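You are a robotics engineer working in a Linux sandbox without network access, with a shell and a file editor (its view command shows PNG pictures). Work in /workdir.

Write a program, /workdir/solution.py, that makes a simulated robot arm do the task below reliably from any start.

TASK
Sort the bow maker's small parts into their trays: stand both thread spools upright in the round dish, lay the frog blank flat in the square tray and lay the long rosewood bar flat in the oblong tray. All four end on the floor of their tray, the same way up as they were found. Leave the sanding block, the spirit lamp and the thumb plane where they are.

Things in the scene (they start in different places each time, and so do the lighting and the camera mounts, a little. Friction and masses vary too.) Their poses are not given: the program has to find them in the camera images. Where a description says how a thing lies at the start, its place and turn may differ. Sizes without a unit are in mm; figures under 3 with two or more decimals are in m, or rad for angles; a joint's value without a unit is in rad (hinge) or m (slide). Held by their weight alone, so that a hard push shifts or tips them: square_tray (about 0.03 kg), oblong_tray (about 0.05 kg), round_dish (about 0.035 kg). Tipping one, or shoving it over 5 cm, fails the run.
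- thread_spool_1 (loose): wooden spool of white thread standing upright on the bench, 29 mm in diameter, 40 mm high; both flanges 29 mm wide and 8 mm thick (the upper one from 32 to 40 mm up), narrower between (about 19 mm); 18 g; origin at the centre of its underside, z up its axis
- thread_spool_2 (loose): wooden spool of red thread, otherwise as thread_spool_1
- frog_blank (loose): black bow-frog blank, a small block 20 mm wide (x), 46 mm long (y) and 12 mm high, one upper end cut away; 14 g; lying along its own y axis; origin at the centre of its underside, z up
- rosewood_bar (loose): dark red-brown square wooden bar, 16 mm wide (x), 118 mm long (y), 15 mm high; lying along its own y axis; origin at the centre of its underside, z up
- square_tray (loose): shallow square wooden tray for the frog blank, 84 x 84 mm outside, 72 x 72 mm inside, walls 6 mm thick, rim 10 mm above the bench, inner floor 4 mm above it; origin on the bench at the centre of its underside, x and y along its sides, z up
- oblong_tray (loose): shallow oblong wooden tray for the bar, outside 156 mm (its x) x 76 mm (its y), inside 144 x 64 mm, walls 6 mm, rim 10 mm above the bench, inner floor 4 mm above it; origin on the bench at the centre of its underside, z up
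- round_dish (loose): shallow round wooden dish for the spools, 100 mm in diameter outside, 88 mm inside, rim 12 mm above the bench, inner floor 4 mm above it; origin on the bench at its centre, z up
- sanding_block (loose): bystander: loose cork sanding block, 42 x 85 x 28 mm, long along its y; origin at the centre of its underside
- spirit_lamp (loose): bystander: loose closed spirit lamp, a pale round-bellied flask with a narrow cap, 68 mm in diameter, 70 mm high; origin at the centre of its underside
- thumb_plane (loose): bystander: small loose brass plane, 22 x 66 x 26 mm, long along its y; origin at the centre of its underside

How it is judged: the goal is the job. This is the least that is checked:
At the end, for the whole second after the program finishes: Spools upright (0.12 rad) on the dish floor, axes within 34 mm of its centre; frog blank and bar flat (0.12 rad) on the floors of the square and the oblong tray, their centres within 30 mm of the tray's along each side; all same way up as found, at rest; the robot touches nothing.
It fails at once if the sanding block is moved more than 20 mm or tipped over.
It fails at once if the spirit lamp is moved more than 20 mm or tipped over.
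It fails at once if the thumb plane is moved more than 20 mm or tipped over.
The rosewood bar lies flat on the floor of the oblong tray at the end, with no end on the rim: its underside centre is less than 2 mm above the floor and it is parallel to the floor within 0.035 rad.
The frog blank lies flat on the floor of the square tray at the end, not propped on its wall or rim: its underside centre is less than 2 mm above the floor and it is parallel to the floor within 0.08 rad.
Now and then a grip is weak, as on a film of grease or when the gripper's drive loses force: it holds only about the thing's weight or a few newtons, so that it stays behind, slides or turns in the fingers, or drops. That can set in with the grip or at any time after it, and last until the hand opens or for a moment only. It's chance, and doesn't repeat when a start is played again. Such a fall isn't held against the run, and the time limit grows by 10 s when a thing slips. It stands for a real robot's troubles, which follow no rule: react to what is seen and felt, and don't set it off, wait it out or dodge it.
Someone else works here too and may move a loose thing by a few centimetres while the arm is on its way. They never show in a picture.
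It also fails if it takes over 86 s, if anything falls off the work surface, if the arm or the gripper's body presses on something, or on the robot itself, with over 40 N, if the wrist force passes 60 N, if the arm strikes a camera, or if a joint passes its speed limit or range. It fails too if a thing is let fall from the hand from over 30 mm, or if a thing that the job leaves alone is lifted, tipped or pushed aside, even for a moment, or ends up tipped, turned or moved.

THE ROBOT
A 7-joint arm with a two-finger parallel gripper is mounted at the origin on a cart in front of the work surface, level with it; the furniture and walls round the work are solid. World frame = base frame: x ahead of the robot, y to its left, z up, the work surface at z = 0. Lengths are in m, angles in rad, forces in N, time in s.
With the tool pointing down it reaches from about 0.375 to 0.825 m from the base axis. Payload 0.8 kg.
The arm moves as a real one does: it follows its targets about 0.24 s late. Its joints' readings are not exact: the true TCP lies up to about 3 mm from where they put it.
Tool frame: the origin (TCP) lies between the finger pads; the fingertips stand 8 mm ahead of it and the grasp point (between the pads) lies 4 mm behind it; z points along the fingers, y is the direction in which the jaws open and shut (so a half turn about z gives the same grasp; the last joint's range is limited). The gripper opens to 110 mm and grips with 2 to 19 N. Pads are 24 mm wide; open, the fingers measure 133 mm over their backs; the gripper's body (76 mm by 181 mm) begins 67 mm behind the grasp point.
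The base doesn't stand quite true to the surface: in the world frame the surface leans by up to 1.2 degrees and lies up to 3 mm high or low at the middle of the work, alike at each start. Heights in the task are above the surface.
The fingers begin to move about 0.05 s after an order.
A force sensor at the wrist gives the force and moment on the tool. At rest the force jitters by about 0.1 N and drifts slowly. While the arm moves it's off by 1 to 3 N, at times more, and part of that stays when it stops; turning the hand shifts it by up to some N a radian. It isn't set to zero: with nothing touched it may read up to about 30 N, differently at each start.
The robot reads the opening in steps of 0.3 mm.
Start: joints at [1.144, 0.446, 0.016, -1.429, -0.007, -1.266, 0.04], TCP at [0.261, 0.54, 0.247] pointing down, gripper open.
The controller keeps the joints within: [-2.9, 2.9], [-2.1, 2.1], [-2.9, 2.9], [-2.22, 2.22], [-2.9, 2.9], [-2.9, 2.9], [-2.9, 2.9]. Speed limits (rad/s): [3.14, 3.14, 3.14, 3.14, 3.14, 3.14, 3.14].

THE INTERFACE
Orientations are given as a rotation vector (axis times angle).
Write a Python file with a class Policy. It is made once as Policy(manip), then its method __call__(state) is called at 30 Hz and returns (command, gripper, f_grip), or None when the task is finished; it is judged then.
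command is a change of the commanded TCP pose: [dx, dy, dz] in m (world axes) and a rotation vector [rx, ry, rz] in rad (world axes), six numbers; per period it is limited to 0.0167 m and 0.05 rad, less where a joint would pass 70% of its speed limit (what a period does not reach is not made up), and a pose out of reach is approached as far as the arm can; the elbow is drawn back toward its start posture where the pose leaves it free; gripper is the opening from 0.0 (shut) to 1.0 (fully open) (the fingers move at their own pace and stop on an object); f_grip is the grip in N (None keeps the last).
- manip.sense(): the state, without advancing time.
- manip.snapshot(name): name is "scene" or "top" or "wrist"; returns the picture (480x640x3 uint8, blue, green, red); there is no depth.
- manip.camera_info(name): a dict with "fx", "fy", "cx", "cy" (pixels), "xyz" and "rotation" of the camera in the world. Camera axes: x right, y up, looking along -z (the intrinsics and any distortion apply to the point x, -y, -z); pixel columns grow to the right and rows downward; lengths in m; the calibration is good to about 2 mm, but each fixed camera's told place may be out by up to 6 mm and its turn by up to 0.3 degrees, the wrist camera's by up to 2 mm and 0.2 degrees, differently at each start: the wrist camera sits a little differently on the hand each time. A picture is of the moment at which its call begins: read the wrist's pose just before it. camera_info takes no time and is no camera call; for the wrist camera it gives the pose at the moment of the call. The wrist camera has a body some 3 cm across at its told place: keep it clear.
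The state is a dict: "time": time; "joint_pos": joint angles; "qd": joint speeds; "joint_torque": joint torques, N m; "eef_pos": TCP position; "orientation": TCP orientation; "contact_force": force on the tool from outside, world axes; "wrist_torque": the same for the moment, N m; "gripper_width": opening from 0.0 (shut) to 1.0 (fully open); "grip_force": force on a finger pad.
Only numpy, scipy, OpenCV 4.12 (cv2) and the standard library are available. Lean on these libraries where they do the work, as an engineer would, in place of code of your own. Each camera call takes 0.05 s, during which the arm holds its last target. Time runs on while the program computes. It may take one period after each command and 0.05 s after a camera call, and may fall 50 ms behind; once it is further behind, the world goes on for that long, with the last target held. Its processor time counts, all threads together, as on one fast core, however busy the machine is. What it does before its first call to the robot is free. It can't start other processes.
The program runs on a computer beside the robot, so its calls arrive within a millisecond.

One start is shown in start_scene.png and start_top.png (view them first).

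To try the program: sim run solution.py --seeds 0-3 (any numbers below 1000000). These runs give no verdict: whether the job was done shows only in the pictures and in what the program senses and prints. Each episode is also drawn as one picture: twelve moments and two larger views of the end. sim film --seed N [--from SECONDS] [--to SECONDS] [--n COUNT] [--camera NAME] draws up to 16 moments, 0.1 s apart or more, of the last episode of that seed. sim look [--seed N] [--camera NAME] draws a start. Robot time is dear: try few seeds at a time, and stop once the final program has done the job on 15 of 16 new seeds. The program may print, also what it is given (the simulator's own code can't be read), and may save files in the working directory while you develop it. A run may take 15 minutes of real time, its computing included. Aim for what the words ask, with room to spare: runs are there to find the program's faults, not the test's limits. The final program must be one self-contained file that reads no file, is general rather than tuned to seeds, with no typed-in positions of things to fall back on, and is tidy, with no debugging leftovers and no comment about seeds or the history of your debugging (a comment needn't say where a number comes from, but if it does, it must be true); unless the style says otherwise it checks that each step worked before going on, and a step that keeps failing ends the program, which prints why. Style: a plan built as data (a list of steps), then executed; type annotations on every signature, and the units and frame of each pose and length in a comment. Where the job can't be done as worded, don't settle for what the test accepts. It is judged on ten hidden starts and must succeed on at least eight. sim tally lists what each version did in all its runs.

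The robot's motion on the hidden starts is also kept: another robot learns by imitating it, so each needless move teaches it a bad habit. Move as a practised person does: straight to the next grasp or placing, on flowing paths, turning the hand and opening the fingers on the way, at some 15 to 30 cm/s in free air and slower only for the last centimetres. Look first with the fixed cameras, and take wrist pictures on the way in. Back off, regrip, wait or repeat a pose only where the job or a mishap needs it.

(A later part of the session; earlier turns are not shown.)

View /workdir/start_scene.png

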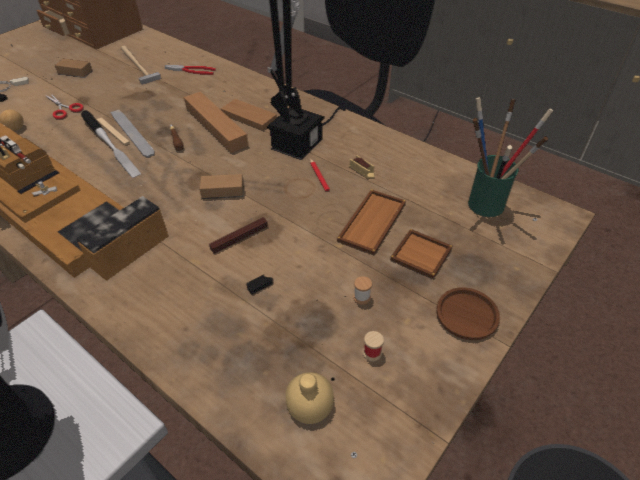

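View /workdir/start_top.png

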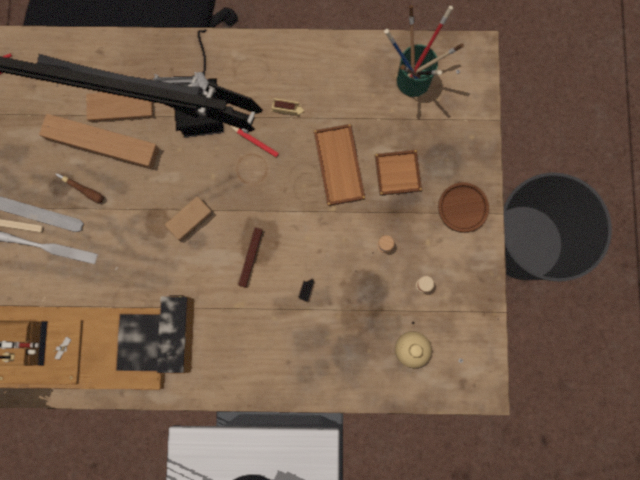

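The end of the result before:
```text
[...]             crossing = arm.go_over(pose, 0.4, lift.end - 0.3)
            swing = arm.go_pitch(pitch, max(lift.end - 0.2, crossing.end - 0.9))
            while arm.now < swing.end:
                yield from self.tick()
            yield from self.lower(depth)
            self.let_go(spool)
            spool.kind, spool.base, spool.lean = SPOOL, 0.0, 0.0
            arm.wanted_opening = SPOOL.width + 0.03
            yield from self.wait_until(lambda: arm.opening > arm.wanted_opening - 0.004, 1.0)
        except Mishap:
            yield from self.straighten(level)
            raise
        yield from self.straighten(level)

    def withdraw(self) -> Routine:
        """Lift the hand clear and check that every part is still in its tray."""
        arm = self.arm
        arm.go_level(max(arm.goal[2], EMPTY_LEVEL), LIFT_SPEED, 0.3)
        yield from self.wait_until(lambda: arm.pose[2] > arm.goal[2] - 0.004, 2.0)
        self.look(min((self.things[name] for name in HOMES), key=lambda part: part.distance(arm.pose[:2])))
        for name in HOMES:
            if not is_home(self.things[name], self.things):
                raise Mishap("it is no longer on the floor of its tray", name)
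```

```bash
cd /workdir && cat out.txt | cut -c1-200; cat an.py; ls -t d | head
```

```text
seed 18: ran (25.7 s, 1.42 s of it while the program computed)
  peaks (forces smoothed over 0.04 s; joint_speed as a share of its limit): {'wrist_N': 4.85, 'joint_speed': 0.37}; upsets: ['thread_spool_1 was moved 35 mm at 3.4 s']
  printed:
    id -8.543
    survey 0.79 [1.0, 0.99, 0.98, 0.85, 0.9, 1.0, 1.0, 0.95, 0.92]
    23.7 s: all four parts are in their trays.
seed 19: ran (24.84 s, 1.09 s of it while the program computed)
  peaks (forces smoothed over 0.04 s; joint_speed as a share of its limit): {'wrist_N': 5.87, 'joint_speed': 0.26}
  printed:
    id -6.459
    survey 0.53 [0.99, 0.99, 1.0, 0.81, 0.9, 1.0, 0.99, 0.93, 0.97]
    22.9 s: all four parts are in their trays.
seed 21: ran (25.82 s, 1.23 s of it while the program computed)
  peaks (forces smoothed over 0.04 s; joint_speed as a share of its limit): {'wrist_N': 5.05, 'joint_speed': 0.27}
  printed:
    id -9.799
    survey 0.47 [0.99, 1.0, 1.0, 0.88, 0.96, 1.0, 0.97, 0.96, 0.96]
    23.7 s: all four parts are in their trays.
seed 23: ran (24.87 s, 1.27 s of it while the program computed)
  peaks (forces smoothed over 0.04 s; joint_speed as a share of its limit): {'wrist_N': 5.84, 'joint_speed': 0.26}; upsets: ['thread_spool_1 was moved 27 mm at 3.3 s']
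  printed:
    id -20.856
    survey 0.76 [1.0, 1.0, 1.0, 0.83, 0.91, 1.0, 1.0, 0.95, 0.92]
    23.0 s: all four parts are in their trays.
seed 18 drawn, picture: /workdir/pics/film_61_18.png
seed 19 drawn, picture: /workdir/pics/film_61_19.png
seed 21 drawn, picture: /workdir/pics/film_61_21.png
seed 23 drawn, picture: /workdir/pics/film_61_23.png
4 run
from tv import *
def load(i):
    log,pics,ev=pickle.load(open(f'd/run_{i}.pkl','rb'))
    for q in pics:
        if q[3].ndim<3: q[3]=cv2.imdecode(q[3],1)
    return log,pics,ev
def mk(d): return Thing(d['name'],(FALLEN if d.get('fallen') else KINDS[d['name']]),d['xy'].copy(),d['yaw'],d['base'],d['seen'])
def sheet(i,t0=0,t1=99,every=1,out='w.png'):
    log,pics,ev=load(i);ims=[]
    for c,st,ci,im,x in pics:
        if c!='wrist' or not t0<=st['time']<=t1: continue
        sub,held,hold,bef,aft=x or ('?',0,0,[],[]);v=View(ci,im,[]);im=im.copy();o=[]
        for b,a in zip(bef,aft):
            t=mk(a);new=a['seen']!=b['seen']
            if new or a['name']==sub:
                draw(im,v,t,(0,255,0) if new else (0,0,255));o.append('%s%s %.2f %s'%('*'*(a['name']==sub),t.name[:3]+t.name[-1],a['score'],((a['xy']-b['xy'])*1000).round(1)))
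        print('%.2f z%.0f'%(st['time'],st['eef_pos'][2]*1000),' | '.join(o))
        cv2.putText(im,'%.2f %s'%(st['time'],sub),(5,25),0,.8,(255,255,255),2);ims.append(cv2.resize(im,(480,360),interpolation=cv2.INTER_AREA))
    ims=ims[::every][:20]
    while len(ims)%4: ims.append(ims[0]*0)
    cv2.imwrite(out,np.vstack([np.hstack(ims[i:i+4]) for i in range(0,len(ims),4)]))
def plot(i,t0=0,t1=99,out='o.png'):
    log,pics,ev=load(i);log=[l for l in log if t0<=l[0]['time']<=t1]
    T=np.array([l[0]['time'] for l in log]);P=np.array([l[1] for l in log]);G=np.array([l[2] for l in log])
    V=np.gradient(np.array([l[0]['eef_pos'] for l in log]),T,axis=0);F=np.array([l[0]['contact_force'] for l in log]);F-=F[0]
    rows=[('z',0,.15,[P[:,2],G[:,2]]),('speed xy,z',0,.35,[np.hypot(V[:,0],V[:,1]),abs(V[:,2])]),('yaw',-1.6,1.6,[P[:,3]]),('F',-10,15,F.T),('open,grip/200',0,.11,[[l[0]['gripper_width']*.11 for l in log],[l[0]['grip_force']/200 for l in log]])]
    im=np.full((200*len(rows),1900,3),255,np.uint8);X=(T-T[0])/(T[-1]-T[0])*1890
    for s in range(int(T[0])+1,int(T[-1])+1):
        x=int((s-T[0])/(T[-1]-T[0])*1890);cv2.line(im,(x,0),(x,1000),(220,)*3);cv2.putText(im,str(s),(x,995),0,.5,(0,0,0))
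    for k,(n,lo,hi,ys) in enumerate(rows):
        cv2.putText(im,f'{n} {lo}..{hi}',(5,200*k+15),0,.5,(0,0,0));cv2.line(im,(0,200*k+199),(1900,200*k+199),(0,0,0))
        for y,c in zip(ys,[(200,0,0),(0,150,0),(0,0,220)]):
            cv2.polylines(im,[np.c_[X,200*k+199-199*np.clip((np.array(y)-lo)/(hi-lo),0,1)].astype(np.int32)],False,c,1,cv2.LINE_AA)
    cv2.imwrite(out,im)
    for t,n,p,g in ev: print('%.2f'%t,n,(p*1000).round(1),((p-g)*1000).round(1))
if __name__=='__main__':
    a=[float(x) for x in sys.argv[2:]]
    plot(sys.argv[1],*a[:2]);sheet(sys.argv[1],*a[:2],every=int(a[2]) if len(a)>2 else 1)
run_-8.543.pkl
run_-6.459.pkl
run_-20.856.pkl
run_-9.799.pkl
old
touch_7.943.pkl
touch_2.310.pkl
touch_-0.593.pkl
fly_-0.593.pkl
fly_2.310.pkl
```

```bash
cd /workdir && python3 -c "
from an import *
log,pics,ev=load('-20.856')
for l in log:
    s=l[0]
    if 13.6<s['time']<17.2: print('%.2f w%.1f g%.1f'%(s['time'],s['gripper_width']*110,s['grip_force']),(l[1]*1000).round(),l[4],l[3],np.round(s['contact_force'],1))
"
```

```text
13.61 w87.4 g0.0 [ 450. -363.   65. -299.] None 0.055 [-21.2  11.9  -2.9]
13.69 w76.2 g0.0 [ 450. -362.   65. -299.] None 0.055 [-21.1  12.   -3.1]
13.72 w71.3 g0.0 [ 449. -362.   64. -300.] None 0.055 [-21.2  11.9  -2.9]
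13.76 w66.5 g0.0 [ 449. -361.   63. -300.] None 0.055 [-21.2  12.   -2.4]
13.79 w61.9 g0.0 [ 449. -361.   62. -301.] None 0.055 [-21.6  11.8  -2.1]
13.82 w58.3 g0.0 [ 448. -361.   61. -301.] None 0.055 [-21.1  12.2  -1.9]
13.86 w56.7 g0.0 [ 447. -361.   55. -303.] None 0.055 [-20.5  11.4  -1.4]
13.94 w55.2 g0.0 [ 446. -360.   51. -303.] None 0.055 [-20.8  11.9  -2. ]
13.97 w55.2 g0.0 [ 445. -360.   47. -304.] None 0.055 [-21.4  12.2  -1.8]
14.01 w54.9 g0.0 [ 445. -360.   44. -304.] None 0.055 [-21.4  12.1  -1.6]
14.04 w54.9 g0.0 [ 444. -359.   40. -304.] None 0.055 [-21.3  12.8  -2.5]
14.07 w54.9 g0.0 [ 445. -358.   36. -303.] None 0.055 [-21.2  13.1  -2.9]
14.11 w54.9 g0.0 [ 445. -358.   33. -302.] None 0.055 [-21.6  12.3  -3.1]
14.14 w54.9 g0.0 [ 445. -357.   30. -301.] None 0.055 [-21.4  12.6  -2.5]
14.18 w54.9 g0.0 [ 445. -356.   27. -300.] None 0.055 [-21.4  13.1  -2.4]
14.21 w54.9 g0.0 [ 445. -356.   25. -300.] None 0.055 [-21.6  12.   -2.4]
14.24 w54.9 g0.0 [ 445. -356.   24. -300.] None 0.055 [-21.6  12.3  -2.4]
14.28 w54.9 g0.0 [ 446. -355.   22. -300.] None 0.055 [-21.2  12.2  -2.9]
14.31 w54.9 g0.0 [ 446. -355.   21. -300.] None 0.055 [-21.5  12.6  -2.9]
14.34 w54.9 g0.0 [ 446. -355.   20. -301.] None 0.0 [-21.5  12.5  -2.7]
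14.38 w54.9 g0.0 [ 446. -355.   20. -301.] None 0.0 [-21.6  12.   -2.7]
14.41 w54.3 g0.0 [ 445. -356.   19. -301.] None 0.0 [-21.5  12.2  -2.4]
14.44 w51.9 g0.0 [ 445. -356.   19. -302.] None 0.0 [-21.3  12.3  -2.5]
14.47 w48.2 g0.0 [ 445. -356.   19. -302.] None 0.0 [-21.3  12.4  -2.5]
14.51 w44.0 g0.0 [ 445. -356.   18. -302.] None 0.0 [-21.5  12.3  -2.1]
14.54 w39.4 g0.0 [ 445. -356.   18. -302.] None 0.0 [-21.5  12.3  -2.3]
14.57 w34.9 g0.0 [ 445. -356.   18. -302.] None 0.0 [-21.5  12.5  -2.1]
14.61 w30.3 g0.0 [ 445. -356.   18. -302.] None 0.0 [-21.5  12.5  -2.2]
14.64 w26.4 g10.3 [ 445. -356.   18. -302.] spool B 0.0 [-21.7  12.7  -1. ]
14.68 w26.4 g10.0 [ 445. -356.   18. -302.] spool B 0.0 [-21.6  12.7   0.1]
14.71 w26.4 g9.9 [ 445. -357.   18. -302.] spool B 0.0 [-21.6  12.9   0.3]
14.74 w26.4 g9.9 [ 445. -357.   18. -302.] spool B 0.0 [-21.9  13.    0.9]
14.78 w26.4 g9.9 [ 445. -357.   18. -302.] spool B 0.0 [-21.8  13.1   1.5]
14.81 w26.4 g9.9 [ 445. -357.   18. -302.] spool B 0.0 [-21.5  13.1   1.7]
14.84 w25.5 g8.1 [ 445. -357.   18. -302.] spool B 0.0 [-21.   12.4  -2.5]
14.88 w25.8 g2.6 [ 445. -356.   18. -302.] spool B 0.0 [-21.   11.8  -2.2]
14.91 w25.8 g1.6 [ 444. -356.   18. -302.] spool B 0.0 [-21.2  12.5  -2.7]
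14.94 w25.8 g1.5 [ 444. -356.   20. -302.] spool B 0.0 [-21.1  11.9  -2.8]
14.97 w25.8 g1.4 [ 443. -355.   21. -302.] spool B 0.0 [-21.3  11.3  -3.3]
15.01 w25.2 g11.3 [ 443. -355.   23. -302.] spool B 0.0 [-21.2  11.3  -3. ]
15.04 w25.2 g11.2 [ 443. -355.   26. -303.] spool B 0.0 [-21.6  11.3  -2.8]
15.07 w25.2 g11.2 [ 442. -354.   29. -303.] spool B 0.0 [-21.8  12.5  -2.5]
15.11 w25.2 g11.2 [ 442. -354.   32. -305.] spool B 0.0 [-22.5  12.3  -2.5]
15.14 w25.2 g11.2 [ 443. -354.   35. -306.] spool B 0.0 [-22.2  12.5  -2.1]
15.18 w25.2 g11.2 [ 446. -355.   38. -307.] spool B 0.0 [-23.2  12.   -2.6]
15.21 w25.2 g11.2 [ 449. -355.   41. -308.] spool B 0.0 [-22.6  12.1  -2.2]
15.24 w25.2 g11.2 [ 454. -355.   44. -308.] spool B 0.0 [-22.1  11.8  -3.5]
15.28 w25.2 g11.2 [ 459. -354.   47. -308.] spool B 0.0 [-22.9  11.5  -2.6]
15.31 w25.2 g11.2 [ 465. -353.   49. -307.] spool B 0.0 [-22.1  12.2  -2.3]
15.34 w25.2 g11.2 [ 472. -352.   51. -306.] spool B 0.0 [-21.3  12.5  -1.8]
15.38 w25.2 g11.2 [ 479. -351.   52. -306.] spool B 0.0 [-23.   12.4  -1.7]
15.41 w25.2 g11.2 [ 486. -349.   53. -306.] spool B 0.0 [-23.2  12.4  -0.9]
15.44 w25.2 g11.2 [ 505. -345.   54. -305.] spool B 0.0 [-23.1  12.5  -1.1]
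15.53 w25.2 g11.2 [ 513. -344.   54. -304.] spool B 0.0 [-20.6  13.2  -1.3]
15.56 w25.2 g11.2 [ 521. -342.   55. -304.] spool B 0.0 [-20.7  13.5  -1.7]
15.59 w25.2 g11.2 [ 528. -340.   55. -304.] spool B 0.0 [-21.8  12.5  -2.8]
15.62 w25.2 g11.2 [ 535. -338.   55. -304.] spool B 0.0 [-23.1  12.5  -2.9]
15.66 w25.2 g11.2 [ 544. -337.   55. -304.] spool B 0.0 [-21.8  12.4  -3.2]
15.69 w25.2 g11.2 [ 566. -332.   55. -304.] spool B 0.0 [-22.3  12.4  -2.9]
15.78 w25.2 g11.2 [ 575. -330.   55. -303.] spool B 0.0 [-21.1  12.5  -1.9]
15.81 w25.2 g11.2 [ 583. -327.   55. -303.] spool B 0.0 [-22.1  13.5  -2.4]
15.84 w25.2 g11.2 [ 591. -325.   55. -303.] spool B 0.0 [-21.1  12.4  -1.4]
15.88 w25.2 g11.2 [ 598. -323.   55. -303.] spool B 0.0 [-21.1  12.   -1.6]
15.91 w25.2 g11.2 [ 606. -321.   55. -303.] spool B 0.0 [-21.2  12.5  -1.2]
15.94 w25.2 g11.2 [ 622. -315.   55. -302.] spool B 0.0 [-21.1  13.3  -1.9]
16.02 w25.2 g11.2 [ 627. -313.   54. -302.] spool B 0.0 [-20.7  12.5  -3.3]
16.06 w25.2 g11.2 [ 631. -312.   54. -302.] spool B 0.0 [-21.6  11.7  -2.3]
16.09 w25.2 g11.2 [ 634. -311.   53. -301.] spool B 0.0 [-20.6  11.6  -2.3]
16.12 w25.2 g11.2 [ 637. -310.   51. -302.] spool B 0.0 [-20.5  11.9  -1.7]
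16.16 w25.2 g11.2 [ 638. -309.   49. -302.] spool B 0.0 [-20.4  12.   -2.5]
16.19 w25.2 g11.2 [ 641. -308.   42. -302.] spool B 0.0 [-21.2  13.   -2.4]
16.27 w25.2 g11.2 [ 641. -308.   39. -302.] spool B 0.0 [-21.   12.   -3.5]
16.31 w25.2 g11.2 [ 641. -307.   36. -303.] spool B 0.0 [-21.2  12.4  -3.5]
16.34 w25.2 g11.2 [ 642. -307.   34. -303.] spool B 0.0 [-21.1  12.6  -2.9]
16.38 w25.2 g11.2 [ 642. -307.   31. -303.] spool B 0.0 [-21.4  12.6  -3.2]
16.41 w25.2 g11.2 [ 642. -307.   30. -303.] spool B 0.0 [-21.7  12.   -2.6]
16.44 w25.2 g11.2 [ 643. -307.   28. -303.] spool B 0.0 [-21.6  12.1  -2.8]
16.48 w25.2 g11.2 [ 643. -307.   27. -302.] spool B 0.0 [-21.1  12.2  -3. ]
16.51 w25.2 g11.2 [ 643. -307.   26. -302.] spool B 0.0 [-21.5  11.9  -2.9]
16.54 w25.2 g11.3 [ 644. -307.   26. -302.] spool B 0.0 [-21.9  12.    1. ]
16.57 w25.2 g11.3 [ 644. -307.   25. -302.] spool B 0.0 [-22.6  12.4   1.7]
16.61 w25.2 g11.3 [ 644. -307.   25. -302.] spool B 0.0 [-22.3  12.4   1.6]
16.64 w25.2 g11.3 [ 645. -307.   25. -301.] spool B 0.0 [-22.2  12.6   1.5]
16.68 w25.2 g11.3 [ 645. -307.   25. -301.] spool B 0.0 [-22.3  12.1   1.6]
16.71 w25.2 g11.3 [ 645. -307.   25. -301.] spool B 0.0 [-22.5  12.2   1.6]
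16.74 w25.2 g11.3 [ 645. -307.   25. -301.] spool B 0.0 [-22.1  11.8   2. ]
16.77 w25.2 g11.3 [ 646. -307.   25. -300.] None 0.041 [-22.1  11.8   3.2]
16.81 w25.2 g11.3 [ 646. -307.   25. -300.] None 0.041 [-22.4  11.6   3.7]
16.84 w25.8 g1.1 [ 646. -307.   25. -300.] None 0.041 [-20.9  11.6   0.1]
16.88 w28.2 g0.0 [ 646. -307.   25. -300.] None 0.041 [-20.9  11.8  -2. ]
16.91 w31.9 g0.0 [ 646. -306.   24. -299.] None 0.041 [-21.7  12.4  -2.4]
16.94 w36.1 g0.0 [ 646. -305.   24. -299.] None 0.041 [-21.8  12.3  -2.2]
16.98 w38.5 g0.0 [ 644. -304.   23. -298.] None 0.041 [-21.6  12.5  -2.1]
17.06 w40.7 g0.0 [ 644. -304.   23. -299.] None 0.041 [-21.5  11.9  -2.5]
17.09 w40.7 g0.0 [ 644. -305.   23. -299.] None 0.041 [-21.5  12.2  -2. ]
17.12 w41.0 g0.0 [ 643. -305.   23. -299.] None 0.041 [-21.6  12.1  -1.9]
17.16 w41.0 g0.0 [ 643. -305.   23. -300.] None 0.041 [-21.8  12.2  -2. ]
17.19 w41.0 g0.0 [ 643. -305.   23. -300.] None 0.041 [-21.6  11.9  -2.1]
```

```bash
cd /workdir && python3 -c "
from an import *
import glob
for f in glob.glob('d/run_*.pkl')+glob.glob('d/old/run_*.pkl'):
    try: log,pics,ev=pickle.load(open(f,'rb'))
    except Exception as e: continue
    o={}
    for l in log:
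        if l[4]: o.setdefault(l[4],[]).append(l[0]['gripper_width']*110)
    print(f,{k[-5:]:(round(v[0],1),round(float(np.median(v)),1),round(min(v),1)) for k,v in o.items()})
"; python3 an.py -20.856 13 17.5
```

View /workdir/w.png

```text
d/run_-6.459.pkl {'blank': (20.0, 20.0, 20.0), 'd bar': (16.1, 16.1, 16.1), 'ool A': (27.0, 27.0, 27.0), 'ool B': (26.7, 26.7, 26.7)}
d/run_-8.543.pkl {'d bar': (16.1, 16.1, 16.1), 'blank': (20.0, 20.0, 20.0), 'ool B': (27.6, 27.3, 27.3), 'ool A': (27.0, 26.7, 26.7)}
d/run_-9.799.pkl {'ool B': (27.0, 26.7, 26.7), 'blank': (20.0, 20.0, 20.0), 'd bar': (16.1, 16.1, 16.1), 'ool A': (27.3, 27.0, 27.0)}
d/run_-20.856.pkl {'d bar': (16.1, 16.1, 16.1), 'blank': (20.0, 20.0, 20.0), 'ool B': (26.4, 25.2, 25.2), 'ool A': (27.0, 26.7, 26.7)}
d/old/run_3.549.pkl {'blank': (19.7, 19.7, 19.7), 'ool A': (26.1, 25.8, 25.8), 'ool B': (27.0, 27.0, 27.0), 'd bar': (15.8, 15.8, 15.8)}
d/old/run_-8.049.pkl {'ool B': (27.0, 26.7, 26.7), 'd bar': (15.8, 15.8, 15.8), 'blank': (19.7, 19.7, 19.7), 'ool A': (26.7, 26.7, 26.7)}
d/old/run_-11.975.pkl {'d bar': (16.1, 16.1, 12.1), 'ool B': (27.0, 27.0, 27.0), 'blank': (20.0, 20.0, 16.4), 'ool A': (26.4, 27.3, 26.1)}
d/old/run_7.228.pkl {'ool B': (26.7, 26.4, 26.4), 'd bar': (15.8, 15.8, 15.8), 'blank': (20.0, 20.0, 20.0), 'ool A': (26.1, 25.8, 25.8)}
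d/old/run_4.282.pkl {'d bar': (15.8, 15.8, 15.8), 'ool B': (26.7, 26.4, 26.4), 'ool A': (26.4, 26.1, 26.1), 'blank': (20.0, 20.0, 20.0)}
d/old/run_-0.295.pkl {'ool A': (27.3, 27.0, 27.0), 'ool B': (26.4, 26.1, 26.1), 'blank': (20.0, 20.0, 20.0), 'd bar': (16.1, 16.1, 16.1)}
d/old/run_-17.958.pkl {'ool B': (26.7, 26.4, 26.4), 'ool A': (26.4, 26.4, 26.4), 'blank': (20.0, 20.0, 20.0), 'd bar': (15.8, 15.8, 15.8)}
d/old/run_6.195.pkl {'ool B': (27.0, 27.0, 25.2)}
4.28 rosewood bar [484.6   3.5   5.1 -17. ] [0.7 0.7 1.5 0.9]
6.83 oblong tray [ 597.2 -178.6    7.1 -108. ] [1.6 0.1 0.1 0.7]
9.26 frog blank [ 456.4 -172.2    5.   295.9] [ 0.2  0.2  1.4 11. ]
12.09 square tray [ 540.  -411.9    7.6 -150.4] [ 0.6 -0.   0.2  0. ]
14.34 spool B [ 445.6 -355.4   20.2 -300.7] [1.  1.4 1.6 0.9]
16.77 round dish [ 645.6 -307.3   25.4 -300.3] [ 3.4 -0.6  0.   1.3]
19.34 spool A [ 447.9 -215.9   19.7 -375.9] [-0.1  0.   1.1 -0.2]
21.96 round dish [ 610.4 -287.6   22.8 -632.3] [2.1 0.4 0.4 1.4]
13.11 z67 squy 0.98 [0.7 0.1] | frok 1.00 [0.2 1.3] | *spoB 0.05 [0. 0.]
13.36 z71 squy 0.82 [0.4 0.2] | frok 0.97 [0.1 0.2] | *spoB 1.00 [-4.   5.1]
13.61 z70 frok 0.82 [-0.1 -0. ] | spoA 0.86 [0.3 2.1] | *spoB 0.97 [0.1 0. ]
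13.86 z63 frok 0.79 [ 0.1 -0.1] | *spoB 0.99 [ 0. -0.]
15.44 z59 squy 0.91 [-0.1 -0.2] | *rouh 0.73 [-3.5  6.4] | frok 1.00 [-0.  -0.1]
15.69 z61 squy 0.77 [-1.1 -0.7] | *rouh 0.91 [-1.  -0.7] | frok 1.00 [-0.2 -0.6]
15.94 z62 *rouh 0.84 [-1.1 -0.2] | frok 0.84 [-0.7 -1.1] | rosr 0.80 [-1.7  2.8]
16.19 z53 *rouh 0.81 [-0.9 -0. ]
16.98 z31 *spoB 0.81 [-3.  -4.7]
```

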